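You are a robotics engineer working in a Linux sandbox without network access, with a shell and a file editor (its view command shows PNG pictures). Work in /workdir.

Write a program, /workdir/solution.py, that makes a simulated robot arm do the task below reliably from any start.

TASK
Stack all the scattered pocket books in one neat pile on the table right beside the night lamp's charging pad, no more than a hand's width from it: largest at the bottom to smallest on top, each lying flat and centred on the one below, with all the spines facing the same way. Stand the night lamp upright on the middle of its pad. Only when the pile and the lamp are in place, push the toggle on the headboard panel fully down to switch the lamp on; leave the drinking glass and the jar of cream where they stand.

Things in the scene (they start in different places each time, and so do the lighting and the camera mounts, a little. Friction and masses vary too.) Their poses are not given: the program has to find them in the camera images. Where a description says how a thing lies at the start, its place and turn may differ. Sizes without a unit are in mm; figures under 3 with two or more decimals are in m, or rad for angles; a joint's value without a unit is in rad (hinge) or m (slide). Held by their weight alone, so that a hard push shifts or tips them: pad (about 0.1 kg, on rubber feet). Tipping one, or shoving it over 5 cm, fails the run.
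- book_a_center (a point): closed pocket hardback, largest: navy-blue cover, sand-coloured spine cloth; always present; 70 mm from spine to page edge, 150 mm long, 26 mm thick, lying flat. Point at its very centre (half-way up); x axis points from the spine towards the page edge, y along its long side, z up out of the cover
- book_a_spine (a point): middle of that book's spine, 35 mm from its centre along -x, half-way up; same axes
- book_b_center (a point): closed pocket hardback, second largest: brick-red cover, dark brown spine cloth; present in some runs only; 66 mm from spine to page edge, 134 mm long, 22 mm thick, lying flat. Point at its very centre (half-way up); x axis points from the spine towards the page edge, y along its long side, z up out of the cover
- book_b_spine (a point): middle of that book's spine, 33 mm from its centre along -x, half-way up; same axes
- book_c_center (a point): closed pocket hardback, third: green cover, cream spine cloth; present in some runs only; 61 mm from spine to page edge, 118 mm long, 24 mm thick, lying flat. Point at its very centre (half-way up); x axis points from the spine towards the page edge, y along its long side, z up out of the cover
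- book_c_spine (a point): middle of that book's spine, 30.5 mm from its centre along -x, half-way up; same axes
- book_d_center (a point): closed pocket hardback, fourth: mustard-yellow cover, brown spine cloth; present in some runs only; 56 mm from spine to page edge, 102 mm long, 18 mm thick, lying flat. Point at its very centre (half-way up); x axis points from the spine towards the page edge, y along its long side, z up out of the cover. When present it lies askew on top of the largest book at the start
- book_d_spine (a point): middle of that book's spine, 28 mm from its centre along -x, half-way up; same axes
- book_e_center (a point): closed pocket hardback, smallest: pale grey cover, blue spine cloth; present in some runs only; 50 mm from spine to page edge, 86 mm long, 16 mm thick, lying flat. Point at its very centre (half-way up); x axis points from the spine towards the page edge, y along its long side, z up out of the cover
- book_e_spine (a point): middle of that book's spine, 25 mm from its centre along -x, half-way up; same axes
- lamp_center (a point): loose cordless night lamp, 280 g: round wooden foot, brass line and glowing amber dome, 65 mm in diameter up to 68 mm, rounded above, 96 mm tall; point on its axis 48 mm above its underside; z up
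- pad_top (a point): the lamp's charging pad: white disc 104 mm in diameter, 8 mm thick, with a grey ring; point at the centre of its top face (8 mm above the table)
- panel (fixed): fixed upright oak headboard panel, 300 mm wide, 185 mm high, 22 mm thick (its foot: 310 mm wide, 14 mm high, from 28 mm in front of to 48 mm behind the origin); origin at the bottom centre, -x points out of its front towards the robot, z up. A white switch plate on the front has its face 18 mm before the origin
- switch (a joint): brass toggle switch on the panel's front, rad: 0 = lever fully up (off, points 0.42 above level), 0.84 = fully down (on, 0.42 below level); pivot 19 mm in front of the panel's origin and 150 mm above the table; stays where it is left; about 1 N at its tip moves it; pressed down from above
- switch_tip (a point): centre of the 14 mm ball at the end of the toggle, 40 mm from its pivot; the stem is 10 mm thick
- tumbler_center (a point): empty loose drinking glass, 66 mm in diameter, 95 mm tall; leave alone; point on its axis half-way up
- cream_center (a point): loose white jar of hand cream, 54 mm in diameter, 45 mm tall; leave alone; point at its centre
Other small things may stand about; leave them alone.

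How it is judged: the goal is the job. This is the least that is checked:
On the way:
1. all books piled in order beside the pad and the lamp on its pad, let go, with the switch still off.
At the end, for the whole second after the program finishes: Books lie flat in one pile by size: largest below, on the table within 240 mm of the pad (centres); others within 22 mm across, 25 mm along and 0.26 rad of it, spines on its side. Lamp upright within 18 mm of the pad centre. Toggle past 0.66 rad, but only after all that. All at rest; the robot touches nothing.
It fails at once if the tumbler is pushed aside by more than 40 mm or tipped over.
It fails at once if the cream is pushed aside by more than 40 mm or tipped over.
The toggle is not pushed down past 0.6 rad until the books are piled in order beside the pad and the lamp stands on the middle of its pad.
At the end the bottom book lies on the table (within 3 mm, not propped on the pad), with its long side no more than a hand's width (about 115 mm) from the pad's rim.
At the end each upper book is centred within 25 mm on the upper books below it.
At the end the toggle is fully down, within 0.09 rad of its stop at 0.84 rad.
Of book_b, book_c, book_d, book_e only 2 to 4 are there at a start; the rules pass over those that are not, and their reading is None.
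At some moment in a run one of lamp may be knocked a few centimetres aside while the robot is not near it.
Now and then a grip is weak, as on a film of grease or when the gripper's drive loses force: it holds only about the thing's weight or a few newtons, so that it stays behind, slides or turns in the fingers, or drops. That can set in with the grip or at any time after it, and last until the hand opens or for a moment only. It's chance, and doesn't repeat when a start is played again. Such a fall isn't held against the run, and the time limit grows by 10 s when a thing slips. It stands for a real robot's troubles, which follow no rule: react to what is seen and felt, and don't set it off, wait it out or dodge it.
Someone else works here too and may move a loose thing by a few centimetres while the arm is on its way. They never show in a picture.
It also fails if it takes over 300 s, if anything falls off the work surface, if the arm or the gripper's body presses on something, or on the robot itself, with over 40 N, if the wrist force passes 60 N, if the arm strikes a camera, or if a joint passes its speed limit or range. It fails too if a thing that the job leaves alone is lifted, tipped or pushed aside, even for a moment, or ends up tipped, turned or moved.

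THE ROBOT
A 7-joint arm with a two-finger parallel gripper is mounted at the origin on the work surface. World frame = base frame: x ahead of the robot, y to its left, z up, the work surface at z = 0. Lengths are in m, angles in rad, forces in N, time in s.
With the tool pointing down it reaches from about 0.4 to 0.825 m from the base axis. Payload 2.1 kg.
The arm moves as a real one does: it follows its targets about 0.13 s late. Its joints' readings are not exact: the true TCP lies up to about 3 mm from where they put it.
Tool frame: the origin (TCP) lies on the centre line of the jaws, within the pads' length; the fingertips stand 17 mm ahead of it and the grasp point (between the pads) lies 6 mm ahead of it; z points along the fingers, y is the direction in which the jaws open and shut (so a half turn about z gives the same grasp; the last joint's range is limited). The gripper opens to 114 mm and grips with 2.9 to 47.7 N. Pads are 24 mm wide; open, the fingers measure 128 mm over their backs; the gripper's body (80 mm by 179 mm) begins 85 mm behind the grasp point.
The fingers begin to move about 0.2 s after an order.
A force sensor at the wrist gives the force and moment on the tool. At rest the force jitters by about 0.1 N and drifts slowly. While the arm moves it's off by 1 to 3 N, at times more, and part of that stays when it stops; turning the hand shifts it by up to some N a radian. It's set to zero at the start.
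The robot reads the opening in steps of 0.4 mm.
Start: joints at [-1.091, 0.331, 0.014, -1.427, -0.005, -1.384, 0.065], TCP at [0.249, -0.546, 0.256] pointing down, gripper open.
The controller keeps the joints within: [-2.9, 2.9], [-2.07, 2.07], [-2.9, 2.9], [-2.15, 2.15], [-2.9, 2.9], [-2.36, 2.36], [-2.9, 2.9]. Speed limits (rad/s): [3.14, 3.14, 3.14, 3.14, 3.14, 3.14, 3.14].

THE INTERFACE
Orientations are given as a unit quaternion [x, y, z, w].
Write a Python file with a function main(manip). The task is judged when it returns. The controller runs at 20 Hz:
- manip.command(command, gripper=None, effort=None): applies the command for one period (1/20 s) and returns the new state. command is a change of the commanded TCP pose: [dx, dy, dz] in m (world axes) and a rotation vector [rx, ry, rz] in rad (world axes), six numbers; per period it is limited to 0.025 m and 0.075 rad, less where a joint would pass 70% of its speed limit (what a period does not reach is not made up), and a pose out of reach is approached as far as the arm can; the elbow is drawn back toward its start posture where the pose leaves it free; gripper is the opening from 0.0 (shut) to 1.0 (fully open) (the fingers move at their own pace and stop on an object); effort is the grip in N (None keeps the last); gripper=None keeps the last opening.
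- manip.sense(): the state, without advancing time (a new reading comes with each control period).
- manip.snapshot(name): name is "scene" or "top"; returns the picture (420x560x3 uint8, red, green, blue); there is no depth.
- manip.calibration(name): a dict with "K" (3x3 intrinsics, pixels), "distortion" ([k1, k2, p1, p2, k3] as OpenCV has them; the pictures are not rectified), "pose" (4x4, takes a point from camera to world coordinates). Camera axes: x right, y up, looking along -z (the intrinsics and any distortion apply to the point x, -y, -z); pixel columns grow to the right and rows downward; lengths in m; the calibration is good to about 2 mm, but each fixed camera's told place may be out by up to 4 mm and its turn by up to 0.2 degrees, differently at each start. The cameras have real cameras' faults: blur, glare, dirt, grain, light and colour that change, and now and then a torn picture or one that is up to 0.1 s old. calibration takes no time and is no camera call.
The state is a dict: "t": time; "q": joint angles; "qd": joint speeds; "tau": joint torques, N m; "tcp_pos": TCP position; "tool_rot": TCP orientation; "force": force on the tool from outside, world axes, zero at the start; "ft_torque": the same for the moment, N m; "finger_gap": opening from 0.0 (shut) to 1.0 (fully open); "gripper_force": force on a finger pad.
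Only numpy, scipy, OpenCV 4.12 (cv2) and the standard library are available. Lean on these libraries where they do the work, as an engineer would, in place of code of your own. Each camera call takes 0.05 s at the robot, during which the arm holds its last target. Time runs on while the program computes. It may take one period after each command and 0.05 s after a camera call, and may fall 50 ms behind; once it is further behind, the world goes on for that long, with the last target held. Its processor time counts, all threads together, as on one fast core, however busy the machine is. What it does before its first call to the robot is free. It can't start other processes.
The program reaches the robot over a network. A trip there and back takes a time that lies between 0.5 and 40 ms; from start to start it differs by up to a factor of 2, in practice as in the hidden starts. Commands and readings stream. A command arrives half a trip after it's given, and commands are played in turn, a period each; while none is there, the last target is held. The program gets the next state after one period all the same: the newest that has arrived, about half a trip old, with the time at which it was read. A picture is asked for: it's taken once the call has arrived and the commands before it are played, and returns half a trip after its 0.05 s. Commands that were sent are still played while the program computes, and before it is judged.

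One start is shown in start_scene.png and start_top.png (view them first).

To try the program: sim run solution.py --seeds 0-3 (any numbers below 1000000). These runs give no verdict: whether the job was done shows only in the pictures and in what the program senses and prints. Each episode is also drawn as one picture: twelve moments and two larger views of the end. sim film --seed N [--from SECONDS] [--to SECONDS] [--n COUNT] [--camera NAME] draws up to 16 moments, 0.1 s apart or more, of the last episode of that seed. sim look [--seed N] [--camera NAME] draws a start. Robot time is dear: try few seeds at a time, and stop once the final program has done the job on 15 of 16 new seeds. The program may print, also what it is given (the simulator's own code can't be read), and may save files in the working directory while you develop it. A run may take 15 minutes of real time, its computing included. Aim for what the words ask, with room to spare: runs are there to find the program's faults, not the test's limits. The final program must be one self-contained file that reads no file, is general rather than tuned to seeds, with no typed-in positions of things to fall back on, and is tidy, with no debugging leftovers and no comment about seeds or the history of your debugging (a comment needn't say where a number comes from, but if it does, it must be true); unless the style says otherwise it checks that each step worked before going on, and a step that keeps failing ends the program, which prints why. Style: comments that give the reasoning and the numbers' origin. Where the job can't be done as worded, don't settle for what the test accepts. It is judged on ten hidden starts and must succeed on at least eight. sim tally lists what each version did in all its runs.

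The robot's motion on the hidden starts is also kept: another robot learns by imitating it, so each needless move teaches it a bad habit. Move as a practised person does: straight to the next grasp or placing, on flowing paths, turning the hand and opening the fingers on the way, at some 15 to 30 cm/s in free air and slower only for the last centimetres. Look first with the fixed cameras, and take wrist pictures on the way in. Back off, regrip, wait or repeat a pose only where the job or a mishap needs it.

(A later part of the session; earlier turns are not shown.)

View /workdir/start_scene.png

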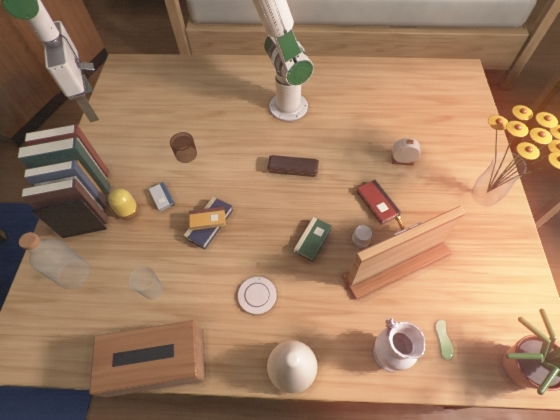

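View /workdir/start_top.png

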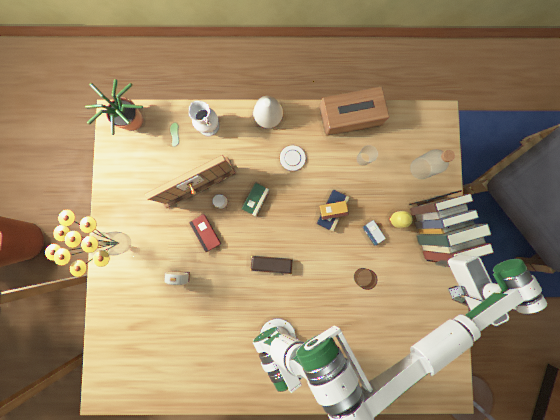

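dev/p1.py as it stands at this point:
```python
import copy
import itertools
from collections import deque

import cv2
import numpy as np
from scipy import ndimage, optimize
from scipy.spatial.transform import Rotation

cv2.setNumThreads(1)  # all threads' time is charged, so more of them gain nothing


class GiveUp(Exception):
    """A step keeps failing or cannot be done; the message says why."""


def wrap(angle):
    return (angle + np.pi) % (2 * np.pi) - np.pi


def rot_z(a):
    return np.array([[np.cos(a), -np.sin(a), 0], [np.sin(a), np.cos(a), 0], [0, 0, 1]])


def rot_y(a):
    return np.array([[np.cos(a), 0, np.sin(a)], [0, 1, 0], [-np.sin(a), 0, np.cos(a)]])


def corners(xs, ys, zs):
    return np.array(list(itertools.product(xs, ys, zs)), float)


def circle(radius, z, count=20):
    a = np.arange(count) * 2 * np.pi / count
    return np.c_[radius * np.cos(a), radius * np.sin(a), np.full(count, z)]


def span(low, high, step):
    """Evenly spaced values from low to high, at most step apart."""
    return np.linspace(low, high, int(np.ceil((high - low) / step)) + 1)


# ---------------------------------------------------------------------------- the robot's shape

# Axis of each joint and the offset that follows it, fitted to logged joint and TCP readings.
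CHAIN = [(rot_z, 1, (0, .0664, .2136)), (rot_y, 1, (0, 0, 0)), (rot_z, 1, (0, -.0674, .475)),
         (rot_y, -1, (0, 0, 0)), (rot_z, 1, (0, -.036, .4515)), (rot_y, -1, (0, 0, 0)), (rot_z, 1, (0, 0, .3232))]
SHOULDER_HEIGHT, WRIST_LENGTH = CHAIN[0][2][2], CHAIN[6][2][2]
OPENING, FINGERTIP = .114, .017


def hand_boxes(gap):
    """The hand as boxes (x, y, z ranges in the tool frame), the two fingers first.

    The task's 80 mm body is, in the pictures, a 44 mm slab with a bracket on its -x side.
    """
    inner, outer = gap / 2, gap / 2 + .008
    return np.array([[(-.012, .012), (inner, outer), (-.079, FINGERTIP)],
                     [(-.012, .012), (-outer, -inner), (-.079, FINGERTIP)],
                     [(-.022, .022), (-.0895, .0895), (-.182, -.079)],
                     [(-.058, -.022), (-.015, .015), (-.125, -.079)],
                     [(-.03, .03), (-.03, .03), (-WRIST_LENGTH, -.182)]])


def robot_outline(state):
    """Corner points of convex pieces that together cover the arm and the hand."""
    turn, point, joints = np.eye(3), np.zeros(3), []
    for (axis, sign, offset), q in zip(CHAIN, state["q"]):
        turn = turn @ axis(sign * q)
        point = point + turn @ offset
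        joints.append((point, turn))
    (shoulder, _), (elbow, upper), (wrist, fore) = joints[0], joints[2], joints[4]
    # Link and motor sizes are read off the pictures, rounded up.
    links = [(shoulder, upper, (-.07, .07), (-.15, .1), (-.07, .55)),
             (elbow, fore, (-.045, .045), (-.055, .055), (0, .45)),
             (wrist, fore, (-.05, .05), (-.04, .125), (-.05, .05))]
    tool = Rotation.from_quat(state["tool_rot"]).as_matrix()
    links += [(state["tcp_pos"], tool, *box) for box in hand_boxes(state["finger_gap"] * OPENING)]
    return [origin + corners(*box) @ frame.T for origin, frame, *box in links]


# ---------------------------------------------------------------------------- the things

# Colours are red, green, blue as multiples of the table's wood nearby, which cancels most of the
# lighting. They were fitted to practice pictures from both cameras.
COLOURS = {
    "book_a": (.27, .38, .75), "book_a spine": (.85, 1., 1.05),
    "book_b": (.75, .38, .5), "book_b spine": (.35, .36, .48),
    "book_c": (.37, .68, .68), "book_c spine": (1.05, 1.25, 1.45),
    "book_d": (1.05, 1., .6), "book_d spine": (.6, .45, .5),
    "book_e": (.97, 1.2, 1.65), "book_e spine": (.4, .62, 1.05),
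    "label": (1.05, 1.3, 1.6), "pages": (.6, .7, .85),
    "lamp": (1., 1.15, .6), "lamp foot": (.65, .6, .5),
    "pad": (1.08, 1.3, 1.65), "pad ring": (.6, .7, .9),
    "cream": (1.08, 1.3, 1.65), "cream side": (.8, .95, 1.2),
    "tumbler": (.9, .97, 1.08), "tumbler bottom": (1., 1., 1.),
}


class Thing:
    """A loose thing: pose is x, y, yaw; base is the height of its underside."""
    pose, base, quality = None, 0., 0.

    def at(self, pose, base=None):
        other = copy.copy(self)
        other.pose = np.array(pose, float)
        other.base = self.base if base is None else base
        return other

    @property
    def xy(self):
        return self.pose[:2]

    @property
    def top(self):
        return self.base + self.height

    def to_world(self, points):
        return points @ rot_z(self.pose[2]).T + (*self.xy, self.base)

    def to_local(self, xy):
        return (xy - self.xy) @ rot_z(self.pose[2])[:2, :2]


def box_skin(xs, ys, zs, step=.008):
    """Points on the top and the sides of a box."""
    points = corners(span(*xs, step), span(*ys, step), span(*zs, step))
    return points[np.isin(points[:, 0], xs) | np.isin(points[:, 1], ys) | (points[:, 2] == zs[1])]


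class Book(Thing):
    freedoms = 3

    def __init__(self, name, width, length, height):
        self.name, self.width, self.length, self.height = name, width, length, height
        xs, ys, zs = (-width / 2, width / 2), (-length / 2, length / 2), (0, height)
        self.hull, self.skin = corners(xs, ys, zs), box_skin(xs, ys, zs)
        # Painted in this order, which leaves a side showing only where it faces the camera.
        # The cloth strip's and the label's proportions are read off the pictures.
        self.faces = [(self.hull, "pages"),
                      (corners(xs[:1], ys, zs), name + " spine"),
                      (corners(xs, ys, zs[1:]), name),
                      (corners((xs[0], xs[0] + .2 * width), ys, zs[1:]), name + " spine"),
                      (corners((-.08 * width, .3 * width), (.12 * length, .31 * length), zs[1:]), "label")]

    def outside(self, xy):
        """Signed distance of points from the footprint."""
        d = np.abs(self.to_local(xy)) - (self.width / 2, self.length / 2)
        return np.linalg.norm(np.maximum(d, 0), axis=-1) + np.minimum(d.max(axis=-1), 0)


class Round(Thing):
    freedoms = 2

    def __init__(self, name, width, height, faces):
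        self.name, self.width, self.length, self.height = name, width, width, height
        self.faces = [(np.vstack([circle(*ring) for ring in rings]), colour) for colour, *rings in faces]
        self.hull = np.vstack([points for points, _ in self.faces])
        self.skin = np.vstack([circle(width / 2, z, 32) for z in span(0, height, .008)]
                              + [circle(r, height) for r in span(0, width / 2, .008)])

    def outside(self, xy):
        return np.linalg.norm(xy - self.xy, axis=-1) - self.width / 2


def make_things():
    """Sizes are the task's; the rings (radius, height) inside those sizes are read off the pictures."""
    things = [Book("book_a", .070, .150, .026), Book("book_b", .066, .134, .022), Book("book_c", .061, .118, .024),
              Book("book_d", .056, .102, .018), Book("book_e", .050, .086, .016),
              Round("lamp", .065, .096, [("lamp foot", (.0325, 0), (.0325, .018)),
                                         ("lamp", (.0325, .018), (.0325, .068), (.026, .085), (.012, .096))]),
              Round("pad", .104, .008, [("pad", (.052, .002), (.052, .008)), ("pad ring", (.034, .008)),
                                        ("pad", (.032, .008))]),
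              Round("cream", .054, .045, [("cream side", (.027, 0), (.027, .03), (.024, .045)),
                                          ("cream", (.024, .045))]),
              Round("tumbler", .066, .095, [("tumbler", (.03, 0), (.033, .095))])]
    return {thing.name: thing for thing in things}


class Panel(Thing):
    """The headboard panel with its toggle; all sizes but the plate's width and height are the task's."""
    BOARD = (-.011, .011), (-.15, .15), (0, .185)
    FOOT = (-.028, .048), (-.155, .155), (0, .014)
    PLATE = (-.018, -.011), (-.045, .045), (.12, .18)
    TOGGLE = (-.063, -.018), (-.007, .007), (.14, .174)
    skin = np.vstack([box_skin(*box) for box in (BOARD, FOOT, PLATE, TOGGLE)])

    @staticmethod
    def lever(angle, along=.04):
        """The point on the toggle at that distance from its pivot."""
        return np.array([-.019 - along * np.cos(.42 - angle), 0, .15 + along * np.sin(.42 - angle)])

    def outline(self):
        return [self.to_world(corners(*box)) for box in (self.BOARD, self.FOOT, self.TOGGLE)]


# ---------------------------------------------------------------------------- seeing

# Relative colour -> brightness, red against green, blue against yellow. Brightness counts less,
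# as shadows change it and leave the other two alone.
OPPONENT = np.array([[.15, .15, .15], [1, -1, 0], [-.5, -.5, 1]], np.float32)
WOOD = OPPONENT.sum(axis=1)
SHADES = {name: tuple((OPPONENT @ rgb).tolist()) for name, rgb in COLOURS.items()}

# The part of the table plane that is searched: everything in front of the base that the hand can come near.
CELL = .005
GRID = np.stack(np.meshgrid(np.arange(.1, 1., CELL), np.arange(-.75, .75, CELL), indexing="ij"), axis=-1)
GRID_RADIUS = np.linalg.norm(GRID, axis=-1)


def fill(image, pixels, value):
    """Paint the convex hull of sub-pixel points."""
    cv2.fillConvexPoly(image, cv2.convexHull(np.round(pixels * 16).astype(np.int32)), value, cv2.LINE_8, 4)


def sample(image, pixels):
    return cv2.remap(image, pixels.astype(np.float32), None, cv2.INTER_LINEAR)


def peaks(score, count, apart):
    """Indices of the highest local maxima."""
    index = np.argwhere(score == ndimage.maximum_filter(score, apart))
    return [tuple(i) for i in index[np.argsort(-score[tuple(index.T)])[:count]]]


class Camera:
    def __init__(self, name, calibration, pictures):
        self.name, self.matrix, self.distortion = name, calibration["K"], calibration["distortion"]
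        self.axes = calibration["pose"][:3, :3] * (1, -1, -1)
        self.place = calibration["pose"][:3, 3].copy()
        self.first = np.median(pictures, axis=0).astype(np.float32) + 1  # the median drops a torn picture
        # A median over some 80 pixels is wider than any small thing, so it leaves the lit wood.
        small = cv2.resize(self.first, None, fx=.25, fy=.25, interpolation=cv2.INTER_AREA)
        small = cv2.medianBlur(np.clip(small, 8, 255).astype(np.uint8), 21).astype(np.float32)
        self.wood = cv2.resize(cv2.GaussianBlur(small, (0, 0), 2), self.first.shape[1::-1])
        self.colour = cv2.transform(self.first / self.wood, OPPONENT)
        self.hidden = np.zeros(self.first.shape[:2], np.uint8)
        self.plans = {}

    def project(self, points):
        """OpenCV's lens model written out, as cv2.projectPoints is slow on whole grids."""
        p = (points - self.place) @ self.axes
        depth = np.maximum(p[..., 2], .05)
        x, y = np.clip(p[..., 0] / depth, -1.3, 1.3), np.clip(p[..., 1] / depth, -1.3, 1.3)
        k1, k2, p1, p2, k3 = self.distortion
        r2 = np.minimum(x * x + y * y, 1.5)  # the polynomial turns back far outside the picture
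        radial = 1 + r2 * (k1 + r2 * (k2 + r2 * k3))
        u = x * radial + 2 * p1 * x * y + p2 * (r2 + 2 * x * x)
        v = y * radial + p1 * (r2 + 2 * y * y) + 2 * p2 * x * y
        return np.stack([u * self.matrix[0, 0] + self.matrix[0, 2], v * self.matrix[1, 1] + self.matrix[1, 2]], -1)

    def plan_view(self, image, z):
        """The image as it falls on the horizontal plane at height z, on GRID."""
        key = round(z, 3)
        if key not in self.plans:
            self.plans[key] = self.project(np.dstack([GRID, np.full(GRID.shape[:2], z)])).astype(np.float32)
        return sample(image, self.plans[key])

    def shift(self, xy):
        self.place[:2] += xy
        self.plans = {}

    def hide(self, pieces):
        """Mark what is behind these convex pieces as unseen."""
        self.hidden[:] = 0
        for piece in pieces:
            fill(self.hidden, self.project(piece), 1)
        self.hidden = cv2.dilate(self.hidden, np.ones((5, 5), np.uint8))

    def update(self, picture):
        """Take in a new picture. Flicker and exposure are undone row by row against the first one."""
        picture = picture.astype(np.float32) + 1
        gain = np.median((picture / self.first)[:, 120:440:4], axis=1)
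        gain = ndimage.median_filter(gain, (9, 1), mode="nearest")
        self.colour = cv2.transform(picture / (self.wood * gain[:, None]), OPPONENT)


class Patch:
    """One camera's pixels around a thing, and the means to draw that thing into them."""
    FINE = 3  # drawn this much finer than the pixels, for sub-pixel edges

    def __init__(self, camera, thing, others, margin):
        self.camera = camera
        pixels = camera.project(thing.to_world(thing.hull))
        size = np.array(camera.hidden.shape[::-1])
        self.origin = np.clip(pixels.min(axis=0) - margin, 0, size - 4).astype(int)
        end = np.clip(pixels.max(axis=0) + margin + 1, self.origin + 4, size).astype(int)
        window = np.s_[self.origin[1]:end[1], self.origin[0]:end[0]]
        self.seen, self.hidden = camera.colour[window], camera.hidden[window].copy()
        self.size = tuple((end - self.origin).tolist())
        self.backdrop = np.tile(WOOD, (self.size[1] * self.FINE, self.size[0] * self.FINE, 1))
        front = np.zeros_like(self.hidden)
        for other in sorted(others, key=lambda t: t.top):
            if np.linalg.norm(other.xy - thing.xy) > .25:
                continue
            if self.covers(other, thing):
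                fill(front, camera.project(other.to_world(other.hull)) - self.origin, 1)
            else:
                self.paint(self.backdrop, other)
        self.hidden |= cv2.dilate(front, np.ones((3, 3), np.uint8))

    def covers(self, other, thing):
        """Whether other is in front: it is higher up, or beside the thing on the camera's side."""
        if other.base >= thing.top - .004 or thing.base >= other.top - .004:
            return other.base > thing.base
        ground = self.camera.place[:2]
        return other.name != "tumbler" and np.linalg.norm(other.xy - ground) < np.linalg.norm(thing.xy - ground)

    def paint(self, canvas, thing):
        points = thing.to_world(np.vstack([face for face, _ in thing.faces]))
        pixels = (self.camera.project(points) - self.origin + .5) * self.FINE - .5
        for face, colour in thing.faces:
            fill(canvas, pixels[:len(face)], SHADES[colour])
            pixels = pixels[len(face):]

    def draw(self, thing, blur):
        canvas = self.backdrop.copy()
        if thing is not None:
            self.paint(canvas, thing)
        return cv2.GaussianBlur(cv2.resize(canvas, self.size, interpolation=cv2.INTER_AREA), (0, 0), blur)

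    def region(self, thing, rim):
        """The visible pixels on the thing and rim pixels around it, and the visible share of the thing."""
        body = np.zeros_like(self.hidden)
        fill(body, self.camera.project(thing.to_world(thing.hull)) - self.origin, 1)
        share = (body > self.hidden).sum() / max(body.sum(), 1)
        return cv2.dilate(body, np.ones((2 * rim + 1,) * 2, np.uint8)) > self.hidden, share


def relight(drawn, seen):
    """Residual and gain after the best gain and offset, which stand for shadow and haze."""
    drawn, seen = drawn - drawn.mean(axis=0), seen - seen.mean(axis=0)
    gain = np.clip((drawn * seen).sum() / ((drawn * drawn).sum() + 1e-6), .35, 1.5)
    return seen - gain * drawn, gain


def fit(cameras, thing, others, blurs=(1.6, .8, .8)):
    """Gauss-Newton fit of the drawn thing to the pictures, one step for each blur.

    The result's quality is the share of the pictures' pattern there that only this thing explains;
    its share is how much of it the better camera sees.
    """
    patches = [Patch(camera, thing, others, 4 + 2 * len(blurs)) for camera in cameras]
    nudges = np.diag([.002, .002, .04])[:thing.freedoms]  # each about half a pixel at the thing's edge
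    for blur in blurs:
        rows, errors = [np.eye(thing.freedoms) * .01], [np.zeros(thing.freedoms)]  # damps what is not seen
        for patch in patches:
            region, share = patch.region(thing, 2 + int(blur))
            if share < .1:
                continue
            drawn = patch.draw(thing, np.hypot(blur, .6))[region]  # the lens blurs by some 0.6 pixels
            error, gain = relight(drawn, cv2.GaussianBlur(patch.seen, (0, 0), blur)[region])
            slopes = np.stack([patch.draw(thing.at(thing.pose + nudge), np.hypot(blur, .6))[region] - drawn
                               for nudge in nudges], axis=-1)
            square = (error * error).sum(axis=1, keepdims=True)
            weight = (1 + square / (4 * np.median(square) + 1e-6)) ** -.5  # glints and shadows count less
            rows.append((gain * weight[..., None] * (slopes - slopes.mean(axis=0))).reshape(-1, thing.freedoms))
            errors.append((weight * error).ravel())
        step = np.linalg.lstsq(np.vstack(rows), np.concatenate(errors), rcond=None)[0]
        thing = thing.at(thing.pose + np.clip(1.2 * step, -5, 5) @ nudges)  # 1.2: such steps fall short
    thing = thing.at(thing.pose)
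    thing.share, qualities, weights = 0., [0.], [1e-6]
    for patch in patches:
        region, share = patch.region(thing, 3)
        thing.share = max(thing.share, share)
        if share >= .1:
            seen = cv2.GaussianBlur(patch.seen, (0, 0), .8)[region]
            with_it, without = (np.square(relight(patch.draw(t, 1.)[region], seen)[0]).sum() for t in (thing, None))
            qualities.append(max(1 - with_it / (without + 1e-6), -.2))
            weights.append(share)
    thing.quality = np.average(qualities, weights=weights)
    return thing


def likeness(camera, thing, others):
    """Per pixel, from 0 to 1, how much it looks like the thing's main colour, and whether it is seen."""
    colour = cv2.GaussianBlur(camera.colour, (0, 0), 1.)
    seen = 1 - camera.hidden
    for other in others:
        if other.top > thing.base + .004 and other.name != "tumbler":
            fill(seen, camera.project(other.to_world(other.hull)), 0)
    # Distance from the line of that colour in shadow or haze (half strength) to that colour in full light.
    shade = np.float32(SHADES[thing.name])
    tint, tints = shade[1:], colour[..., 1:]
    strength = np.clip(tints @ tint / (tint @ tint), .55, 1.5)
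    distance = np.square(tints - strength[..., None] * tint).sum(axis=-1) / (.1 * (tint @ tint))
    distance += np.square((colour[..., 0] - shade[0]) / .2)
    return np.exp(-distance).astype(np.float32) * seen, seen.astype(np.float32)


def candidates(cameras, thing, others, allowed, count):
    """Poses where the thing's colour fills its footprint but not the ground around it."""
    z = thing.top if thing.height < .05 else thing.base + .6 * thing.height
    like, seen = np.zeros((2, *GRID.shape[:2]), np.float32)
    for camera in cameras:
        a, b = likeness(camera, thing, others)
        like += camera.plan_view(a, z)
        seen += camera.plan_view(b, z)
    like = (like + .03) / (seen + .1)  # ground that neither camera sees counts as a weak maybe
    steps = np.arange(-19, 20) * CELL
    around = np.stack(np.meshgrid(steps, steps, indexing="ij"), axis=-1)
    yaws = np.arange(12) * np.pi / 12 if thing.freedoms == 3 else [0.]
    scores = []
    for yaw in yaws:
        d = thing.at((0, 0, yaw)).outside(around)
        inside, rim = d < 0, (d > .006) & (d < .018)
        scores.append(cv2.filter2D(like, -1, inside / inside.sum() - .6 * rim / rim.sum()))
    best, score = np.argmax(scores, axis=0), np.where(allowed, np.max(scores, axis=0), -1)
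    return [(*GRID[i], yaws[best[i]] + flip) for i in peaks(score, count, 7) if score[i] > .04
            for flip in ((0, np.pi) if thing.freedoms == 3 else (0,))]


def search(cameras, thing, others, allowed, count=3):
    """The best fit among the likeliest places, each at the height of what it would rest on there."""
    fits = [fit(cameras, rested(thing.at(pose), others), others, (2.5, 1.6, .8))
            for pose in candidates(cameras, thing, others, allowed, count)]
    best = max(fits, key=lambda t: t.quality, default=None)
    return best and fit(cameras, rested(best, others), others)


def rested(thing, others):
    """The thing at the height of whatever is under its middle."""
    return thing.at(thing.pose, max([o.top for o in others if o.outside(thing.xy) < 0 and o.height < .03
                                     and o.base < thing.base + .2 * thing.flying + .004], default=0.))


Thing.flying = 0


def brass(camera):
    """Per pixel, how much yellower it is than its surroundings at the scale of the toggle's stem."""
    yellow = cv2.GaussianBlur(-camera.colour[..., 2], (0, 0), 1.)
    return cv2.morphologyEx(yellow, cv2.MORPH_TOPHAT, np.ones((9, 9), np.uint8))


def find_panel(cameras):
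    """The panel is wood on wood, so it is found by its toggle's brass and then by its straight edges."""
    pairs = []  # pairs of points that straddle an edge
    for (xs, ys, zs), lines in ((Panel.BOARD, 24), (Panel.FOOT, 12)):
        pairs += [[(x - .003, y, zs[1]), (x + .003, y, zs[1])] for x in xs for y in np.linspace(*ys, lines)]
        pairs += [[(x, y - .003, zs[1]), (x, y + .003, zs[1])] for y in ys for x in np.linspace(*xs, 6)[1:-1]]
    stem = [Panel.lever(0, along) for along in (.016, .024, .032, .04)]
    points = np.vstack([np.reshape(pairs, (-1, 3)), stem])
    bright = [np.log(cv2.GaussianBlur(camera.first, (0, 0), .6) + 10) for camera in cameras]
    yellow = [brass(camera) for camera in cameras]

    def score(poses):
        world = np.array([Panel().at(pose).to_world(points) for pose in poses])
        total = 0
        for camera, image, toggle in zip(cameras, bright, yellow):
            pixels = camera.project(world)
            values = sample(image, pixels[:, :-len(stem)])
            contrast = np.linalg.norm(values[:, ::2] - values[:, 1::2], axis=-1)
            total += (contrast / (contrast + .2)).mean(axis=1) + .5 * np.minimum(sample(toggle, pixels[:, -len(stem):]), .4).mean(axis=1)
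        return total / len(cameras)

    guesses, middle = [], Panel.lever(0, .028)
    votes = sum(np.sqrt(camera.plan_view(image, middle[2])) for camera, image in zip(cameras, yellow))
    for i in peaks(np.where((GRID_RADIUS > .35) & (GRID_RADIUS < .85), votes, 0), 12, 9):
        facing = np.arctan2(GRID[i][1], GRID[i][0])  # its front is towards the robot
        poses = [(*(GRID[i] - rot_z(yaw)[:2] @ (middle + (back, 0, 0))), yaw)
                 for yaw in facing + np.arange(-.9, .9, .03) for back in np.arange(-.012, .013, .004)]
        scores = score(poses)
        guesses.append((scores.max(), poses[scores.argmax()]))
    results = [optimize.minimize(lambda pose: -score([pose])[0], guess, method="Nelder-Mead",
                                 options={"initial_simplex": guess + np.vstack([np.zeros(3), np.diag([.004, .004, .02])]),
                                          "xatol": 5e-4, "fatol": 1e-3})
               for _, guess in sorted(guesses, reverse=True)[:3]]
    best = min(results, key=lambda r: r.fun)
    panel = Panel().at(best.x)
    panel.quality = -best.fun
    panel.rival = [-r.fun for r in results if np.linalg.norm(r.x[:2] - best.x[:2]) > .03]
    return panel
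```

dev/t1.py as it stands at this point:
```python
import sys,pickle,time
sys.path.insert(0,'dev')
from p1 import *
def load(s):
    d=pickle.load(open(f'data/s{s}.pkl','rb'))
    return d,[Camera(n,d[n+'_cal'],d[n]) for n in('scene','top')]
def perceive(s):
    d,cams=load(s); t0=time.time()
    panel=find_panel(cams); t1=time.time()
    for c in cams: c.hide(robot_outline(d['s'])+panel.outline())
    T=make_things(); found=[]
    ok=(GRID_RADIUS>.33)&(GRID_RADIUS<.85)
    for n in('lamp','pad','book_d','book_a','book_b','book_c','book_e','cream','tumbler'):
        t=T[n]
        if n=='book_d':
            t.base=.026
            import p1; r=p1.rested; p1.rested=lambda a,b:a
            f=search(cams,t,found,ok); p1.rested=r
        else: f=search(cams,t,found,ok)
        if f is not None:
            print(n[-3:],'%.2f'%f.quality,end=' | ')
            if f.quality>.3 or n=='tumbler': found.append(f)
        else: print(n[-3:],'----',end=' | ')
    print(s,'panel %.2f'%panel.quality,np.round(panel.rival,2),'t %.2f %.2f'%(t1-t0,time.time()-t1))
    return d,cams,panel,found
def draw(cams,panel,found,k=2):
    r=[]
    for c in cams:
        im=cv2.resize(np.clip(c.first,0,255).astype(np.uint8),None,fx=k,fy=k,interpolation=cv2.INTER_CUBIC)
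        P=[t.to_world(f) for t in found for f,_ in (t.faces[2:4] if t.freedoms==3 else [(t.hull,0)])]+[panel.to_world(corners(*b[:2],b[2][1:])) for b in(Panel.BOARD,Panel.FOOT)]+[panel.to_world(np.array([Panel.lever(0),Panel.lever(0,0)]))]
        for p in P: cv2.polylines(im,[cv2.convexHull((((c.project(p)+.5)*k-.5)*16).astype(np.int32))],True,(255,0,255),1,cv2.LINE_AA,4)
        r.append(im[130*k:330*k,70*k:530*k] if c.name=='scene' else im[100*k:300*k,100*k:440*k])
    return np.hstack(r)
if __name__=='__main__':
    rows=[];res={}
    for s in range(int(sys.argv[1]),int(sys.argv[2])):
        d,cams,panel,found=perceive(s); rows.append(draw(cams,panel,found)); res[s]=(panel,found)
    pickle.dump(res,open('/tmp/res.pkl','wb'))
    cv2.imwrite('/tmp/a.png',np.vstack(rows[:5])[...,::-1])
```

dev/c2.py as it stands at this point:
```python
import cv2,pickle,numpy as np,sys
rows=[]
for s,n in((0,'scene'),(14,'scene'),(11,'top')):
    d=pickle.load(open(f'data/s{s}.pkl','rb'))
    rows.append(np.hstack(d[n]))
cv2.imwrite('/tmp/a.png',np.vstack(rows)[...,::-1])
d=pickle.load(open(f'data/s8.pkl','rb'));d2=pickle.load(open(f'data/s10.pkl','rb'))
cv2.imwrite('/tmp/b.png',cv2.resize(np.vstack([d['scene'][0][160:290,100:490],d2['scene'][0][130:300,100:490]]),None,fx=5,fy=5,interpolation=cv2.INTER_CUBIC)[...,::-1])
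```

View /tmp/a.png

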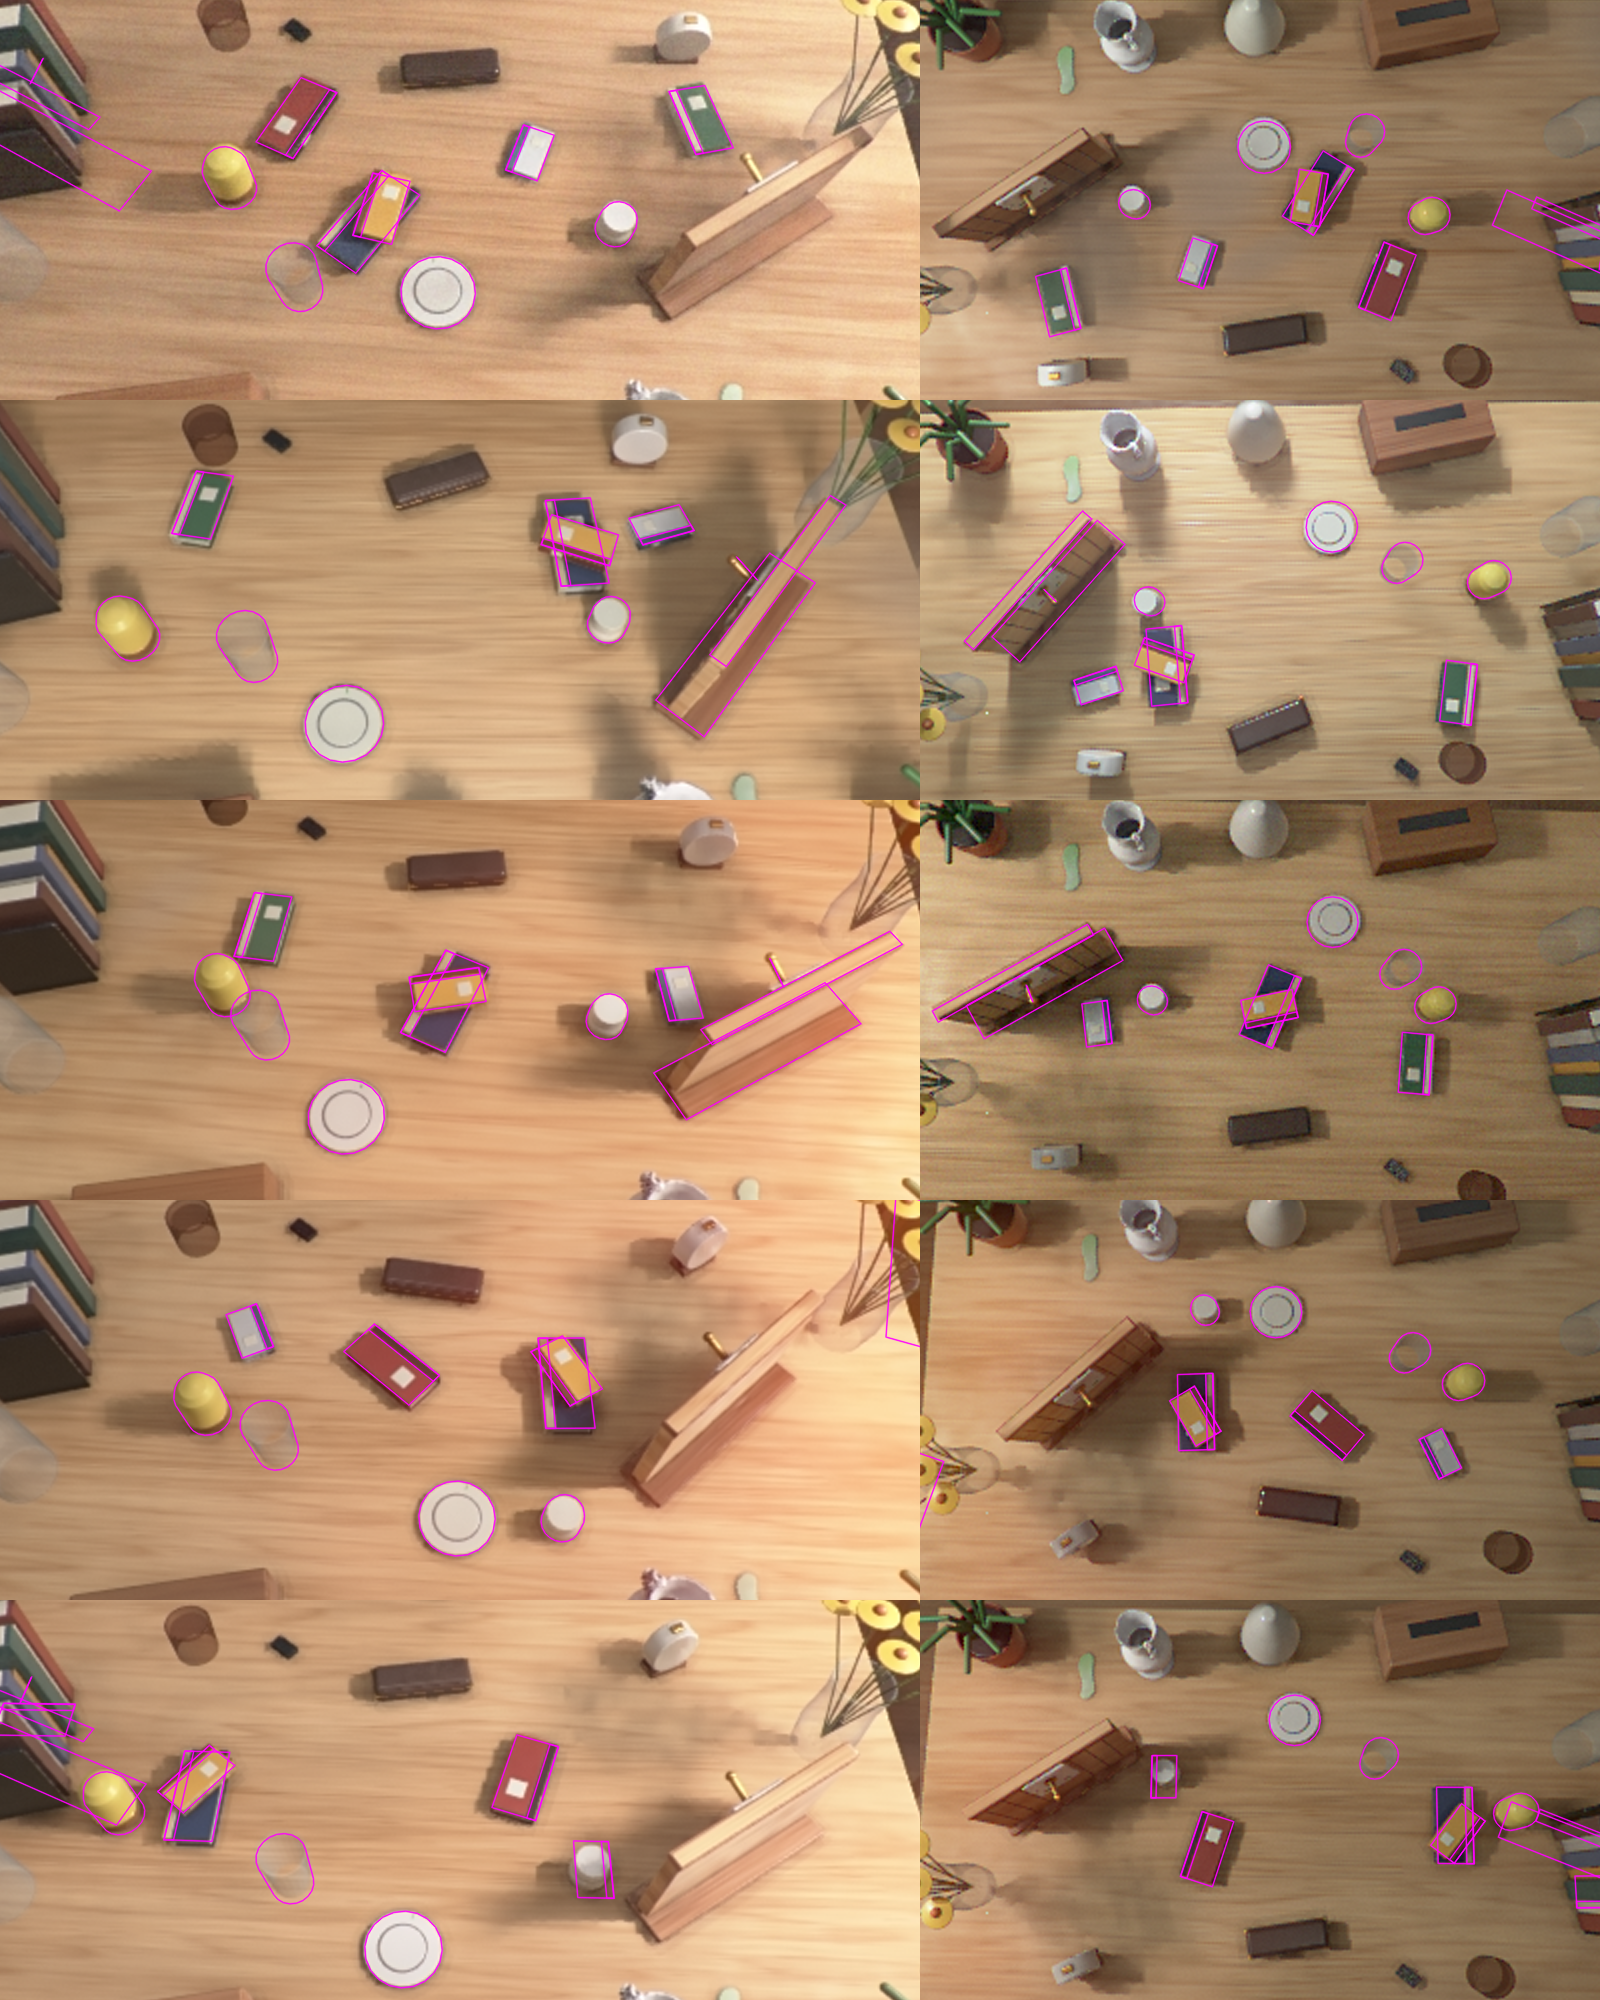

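```bash
cd /workdir; python3 - <<'E'
s=open('dev/p1.py').read()
i=s.index('def find_panel')
s=s[:i]+'''def find_panel(cameras):
    """The panel is wood on wood, so it is found by its toggle's brass and then by its straight edges."""
    runs = []  # runs of 6 pairs of points that straddle an edge
    for (xs, ys, zs), count in ((Panel.BOARD, 18), (Panel.FOOT, 12)):
        runs += [[(x - .003, y, zs[1]), (x + .003, y, zs[1])] for x in xs for y in np.linspace(*ys, count)]
        runs += [[(x, y - .003, zs[1]), (x, y + .003, zs[1])] for y in ys for x in np.linspace(*xs, 8)[1:-1]]
    stem = [Panel.lever(0, along) for along in (.02, .03, .04)]
    oak = corners([0], np.linspace(-.14, .14, 8), (.06, .185))
    points = np.vstack([stem, oak, np.reshape(runs, (-1, 3))])
    layers = [np.dstack([np.log(cv2.GaussianBlur(camera.first, (0, 0), .6) + 10), brass(camera)]) for camera in cameras]
    tints = [np.linalg.norm(cv2.GaussianBlur(camera.colour, (0, 0), 1.5)[..., 1:], axis=-1) for camera in cameras]

    def score(poses):
        world = np.array([Panel().at(pose).to_world(points) for pose in poses])
        total = 0
        for camera, layer, tint in zip(cameras, layers, tints):
            on_stem, on_oak, on_edges = np.split(camera.project(world), [len(stem), len(stem) + len(oak)], axis=1)
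            sides = sample(layer, on_edges)[..., :3].reshape(len(poses), -1, 6, 2, 3).mean(axis=2)
            contrast = np.linalg.norm(sides[:, :, 0] - sides[:, :, 1], axis=-1)  # clutter cancels along a run
            total += (contrast / (contrast + .2)).mean(axis=1)
            total += np.minimum(sample(layer, on_stem)[..., 3], .25).mean(axis=1)
            total -= 2 * np.clip(sample(tint, on_oak) - .12, 0, .2).mean(axis=1)  # oak is tinted like the table
        return total / len(cameras)

    guesses, middle = [], Panel.lever(0, .028)
    votes = sum(np.sqrt(camera.plan_view(layer[..., 3].copy(), middle[2])) for camera, layer in zip(cameras, layers))
    votes *= np.exp(-cv2.blur(sum(camera.plan_view(tint, middle[2]) for camera, tint in zip(cameras, tints)), (21, 21)) / .4)
    for i in peaks(np.where((GRID_RADIUS > .35) & (GRID_RADIUS < .85), votes, 0), 6, 9):
        facing = np.arctan2(GRID[i][1], GRID[i][0])  # its front is towards the robot
        poses = [(*(GRID[i] - rot_z(yaw)[:2] @ (middle + (back, 0, 0))), yaw)
                 for yaw in facing + np.arange(-.9, .9, .03) for back in np.arange(-.016, .017, .004)]
        scores = score(poses)
        guesses.append((scores.max(), poses[scores.argmax()]))
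    guess = max(guesses)[1]
    simplex = guess + np.vstack([np.zeros(3), np.diag([.004, .004, .02])])
    best = optimize.minimize(lambda pose: -score([pose])[0], guess, method="Nelder-Mead",
                             options={"initial_simplex": simplex, "xatol": 5e-4, "fatol": 1e-3})
    panel = Panel().at(best.x)
    panel.quality = -best.fun
    panel.rival = [g[0] for g in guesses]
    return panel
'''
i=s.index('def search');j=s.index('def brass')
s=s[:i]+'''def rested(thing, supports):
    """The thing at the height of the highest flat thing under its middle."""
    return thing.at(thing.pose, max([s.top for s in supports if s.height < .03 and s.outside(thing.xy) < 0], default=0.))


def search(cameras, thing, others, allowed, supports=None):
    """The best fit among the likeliest places. Given supports, its height follows them; else it is kept."""
    guesses = [thing.at(pose) for pose in candidates(cameras, thing, others, allowed, 3)]
    fits = [fit(cameras, guess if supports is None else rested(guess, supports), others, (2.5, 1.2)) for guess in guesses]
    best = max(fits, key=lambda t: t.quality, default=None)
    return best and fit(cameras, best, others)


'''+s[j:]
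open('dev/p1.py','w').write(s)
s=open('dev/t1.py').read()
i=s.index("        if n=='book_d'");j=s.index("        if f is not None")
s=s[:i]+"        t.base=.026*(n=='book_d')\n        f=search(cams,t,found,ok)\n"+s[j:]
s=s.replace("'book_e','cream'","'cream','book_e'").replace("f.quality>.3 or n=='tumbler'","f.quality>.4 or n in('tumbler','lamp')")
open('dev/t1.py','w').write(s)
E
export OMP_NUM_THREADS=1; python3 dev/t1.py 0 48 | cut -c108-
cat > dev/col.py <<'E'
import sys;sys.path.insert(0,'dev')
from t1 import *
import p1
res=pickle.load(open('/tmp/res.pkl','rb'))
acc={};AA={};names=list(COLOURS);K=len(names);G=np.zeros((K,K));B=np.zeros((K,3))
for s,(panel,found) in res.items():
    d,cams=load(s)
    print(s,panel.pose.round(3),end=' ')
    for c in cams:
        c.hide(robot_outline(d['s'])+panel.outline())
        for t in found:
            if t.quality<.4: continue
            rel=c.first/c.wood
            if t.freedoms==3 or t.name in('pad','cream'):
                X,Y=np.meshgrid(np.arange(-.06,.06,.0005),np.arange(-.09,.09,.0005))
                P=np.dstack([X,Y,0*X+t.height])
            else:
                X,Z=np.meshgrid(np.arange(-.06,.06,.0005),np.arange(.09,-.09,-.0005))
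                v=c.place-(*t.xy,.048);v/=np.linalg.norm(v);a=np.cross([0,0,1],v);a/=np.linalg.norm(a);b=np.cross(v,a)
                P=X[...,None]*a+Z[...,None]*b+(0,0,.048)
            if not(t.name=='book_a' and any(o.name=='book_d' for o in found)): acc.setdefault((c.name,t.name),[]).append(sample(rel,c.project(t.to_world(P))))
            pa=Patch(c,t,[o for o in found if o is not t],6); reg,sh=pa.region(t,1)
            if t.name=='book_d': reg=pa.region(t,0)[0]
            S=dict(p1.SHADES); A=np.zeros((reg.sum(),K)); mine={f[1] for f in t.faces}
            for n in mine: p1.SHADES[n]=(0,0,0)
            z=pa.draw(t,.7)[reg]; y=pa.seen[reg]-z
            for n in mine:
                p1.SHADES[n]=(1,0,0); A[:,names.index(n)]=(pa.draw(t,.7)[reg]-z)[:,0]; p1.SHADES[n]=(0,0,0)
            p1.SHADES.update(S); G+=A.T@A;B+=A.T@y
C=np.linalg.solve(G+1e-6*np.eye(K),B)@np.linalg.inv(OPPONENT).T
print();[print(n,c.round(2)) for n,c in zip(names,C)]
cv2.imwrite('/tmp/b.png',np.vstack([np.hstack([np.median(acc[c,n],0)*140 for n in make_things()]) for c in('scene','top')])[...,::-1].clip(0,255).astype(np.uint8))
E
python3 dev/col.py
```

View /tmp/b.png

```text
0.61 [0.33 0.22 0.3  0.6  0.49 0.4 ] t 0.31 2.24
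0.58 [0.56 0.41 0.3  0.28 0.27 0.45] t 0.36 2.21
0.70 [0.67 0.55 0.53 0.23 0.31 0.37] t 0.34 2.44
0.63 [0.26 0.34 0.45 0.51 0.6  0.35] t 0.33 2.26
0.50 [0.28 0.22 0.39 0.49 0.38 0.42] t 0.41 2.26
0.58 [0.54 0.21 0.31 0.38 0.38 0.37] t 0.36 2.34
0.67 [0.34 0.49 0.62 0.26 0.43 0.44] t 0.34 2.34
0.69 [0.3  0.23 0.69 0.28 0.43 0.45] t 0.34 2.30
0.45 [0.33 0.24 0.31 0.43 0.29 0.35] t 0.36 2.42
0.55 [0.5  0.47 0.37 0.48 0.24 0.41] t 0.52 2.81
 0.61 [0.33 0.59 0.25 0.38 0.46 0.43] t 0.40 2.96
 0.47 [0.4  0.36 0.38 0.43 0.35 0.26] t 0.34 2.16
 0.54 [0.51 0.27 0.37 0.32 0.45 0.29] t 0.53 3.76
 0.59 [0.53 0.39 0.36 0.41 0.28 0.32] t 0.37 2.25
 0.65 [0.61 0.22 0.34 0.45 0.43 0.4 ] t 0.34 2.24
 0.58 [0.56 0.26 0.29 0.31 0.33 0.45] t 0.32 2.24
l 0.54 [0.52 0.24 0.27 0.44 0.32 0.31] t 0.35 2.18
 0.55 [0.41 0.52 0.2  0.4  0.43 0.42] t 0.33 2.31
 0.51 [0.33 0.51 0.43 0.25 0.47 0.41] t 0.59 2.35
 0.60 [0.57 0.34 0.2  0.41 0.45 0.45] t 0.37 2.74
 0.68 [0.25 0.64 0.38 0.45 0.38 0.24] t 0.34 2.27
 0.52 [0.2  0.33 0.33 0.51 0.33 0.46] t 0.37 2.20
 0.71 [0.32 0.66 0.64 0.31 0.33 0.23] t 0.38 2.35
 0.67 [0.23 0.65 0.47 0.38 0.43 0.38] t 0.62 2.31
 0.47 [0.25 0.45 0.41 0.44 0.46 0.44] t 0.33 2.13
 0.64 [0.62 0.3  0.23 0.32 0.35 0.41] t 0.30 2.16
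 0.53 [0.52 0.22 0.44 0.39 0.32 0.51] t 0.33 2.31
 0.56 [0.23 0.53 0.42 0.42 0.34 0.42] t 0.35 2.39
 0.57 [0.56 0.24 0.43 0.44 0.44 0.45] t 0.39 2.95
 0.52 [0.22 0.5  0.38 0.28 0.43 0.38] t 0.34 3.03
 0.59 [0.36 0.55 0.23 0.33 0.47 0.46] t 0.58 3.40
 0.60 [0.48 0.34 0.44 0.39 0.58 0.22] t 0.37 2.64
 0.54 [0.35 0.51 0.28 0.2  0.43 0.36] t 0.41 2.57
 0.70 [0.69 0.24 0.65 0.37 0.36 0.38] t 0.45 2.35
 0.62 [0.61 0.25 0.5  0.46 0.49 0.27] t 0.36 3.43
 0.56 [0.51 0.25 0.33 0.36 0.43 0.47] t 0.34 2.39
 0.65 [0.62 0.25 0.47 0.5  0.42 0.36] t 0.32 2.55
 0.68 [0.65 0.41 0.46 0.2  0.37 0.45] t 0.38 2.68
 0.55 [0.29 0.51 0.39 0.29 0.43 0.43] t 0.34 2.28
 0.64 [0.59 0.26 0.28 0.28 0.38 0.36] t 0.35 2.26
 0.55 [0.33 0.48 0.2  0.36 0.34 0.47] t 0.28 2.10
 0.60 [0.59 0.21 0.32 0.3  0.37 0.37] t 0.33 2.10
 0.62 [0.26 0.59 0.35 0.45 0.43 0.41] t 0.29 2.20
 0.63 [0.29 0.6  0.4  0.35 0.44 0.45] t 0.29 1.96
 0.50 [0.38 0.34 0.35 0.42 0.38 0.34] t 0.30 2.07
 0.51 [0.49 0.48 0.31 0.43 0.4  0.33] t 0.31 2.00
l 0.72 [0.69 0.22 0.43 0.45 0.47 0.48] t 0.31 2.11
 0.62 [0.32 0.23 0.45 0.46 0.23 0.57] t 0.31 2.29
0 [0.546 0.442 0.567] 1 [0.552 0.435 0.863] 2 [0.559 0.455 0.537] 3 [0.527 0.388 0.77 ] 4 [0.228 0.8   1.349] 5 [0.558 0.393 0.398] 6 [0.508 0.424 0.692] 7 [0.611 0.395 0.458] 8 [0.4   0.612 0.622] 9 [0.567 0.38  0.676] 10 [0.562 0.432 0.486] 11 [0.536 0.416 0.664] 12 [0.584 0.425 0.582] 13 [0.612 0.372 0.58 ] 14 [0.556 0.4   0.677] 15 [0.525 0.396 0.468] 16 [0.572 0.328 0.532] 17 [0.584 0.396 0.452] 18 [0.489 0.414 0.529] 19 [0.503 0.354 0.342] 20 [0.601 0.344 0.518] 21 [0.626 0.344 0.533] 22 [0.579 0.374 0.508] 23 [0.539 0.44  0.734] 24 [0.285 0.79  1.67 ] 25 [0.527 0.447 0.613] 26 [0.615 0.285 0.517] 27 [0.528 0.397 0.581] 28 [0.564 0.334 0.274] 29 [0.518 0.366 0.479] 30 [0.53  0.434 0.645] 31 [0.6   0.361 0.641] 32 [0.58  0.427 0.596] 33 [0.589 0.407 0.529] 34 [0.483 0.399 0.607] 35 [0.534 0.477 0.817] 36 [0.498 0.332 0.613] 37 [0.627 0.314 0.598] 38 [0.492 0.434 0.664] 39 [0.485 0.393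 0.626] 40 [0.501 0.426 0.5  ] 41 [0.583 0.435 0.591] 42 [0.506 0.439 0.737] 43 [0.535 0.478 0.779] 44 [0.522 0.451 0.917] 45 [0.387 0.671 1.254] 46 [0.517 0.449 0.719] 47 [0.525 0.451 0.569] 
book_a [0.41 0.51 0.84]
book_a spine [0.88 0.96 1.05]
book_b [0.84 0.54 0.66]
book_b spine [0.51 0.49 0.61]
book_c [0.51 0.76 0.8 ]
book_c spine [1.04 1.2  1.38]
book_d [1.17 1.13 0.87]
book_d spine [0.61 0.48 0.57]
book_e [1.03 1.25 1.63]
book_e spine [0.46 0.62 0.94]
label [1.19 1.42 1.74]
pages [0.59 0.61 0.68]
lamp [1.11 1.21 0.91]
lamp foot [0.58 0.46 0.47]
pad [1.08 1.28 1.62]
pad ring [0.55 0.6  0.82]
cream [1.14 1.34 1.67]
cream side [0.74 0.79 0.9 ]
tumbler [0.94 0.98 1.05]
tumbler bottom [0. 0. 0.]
```

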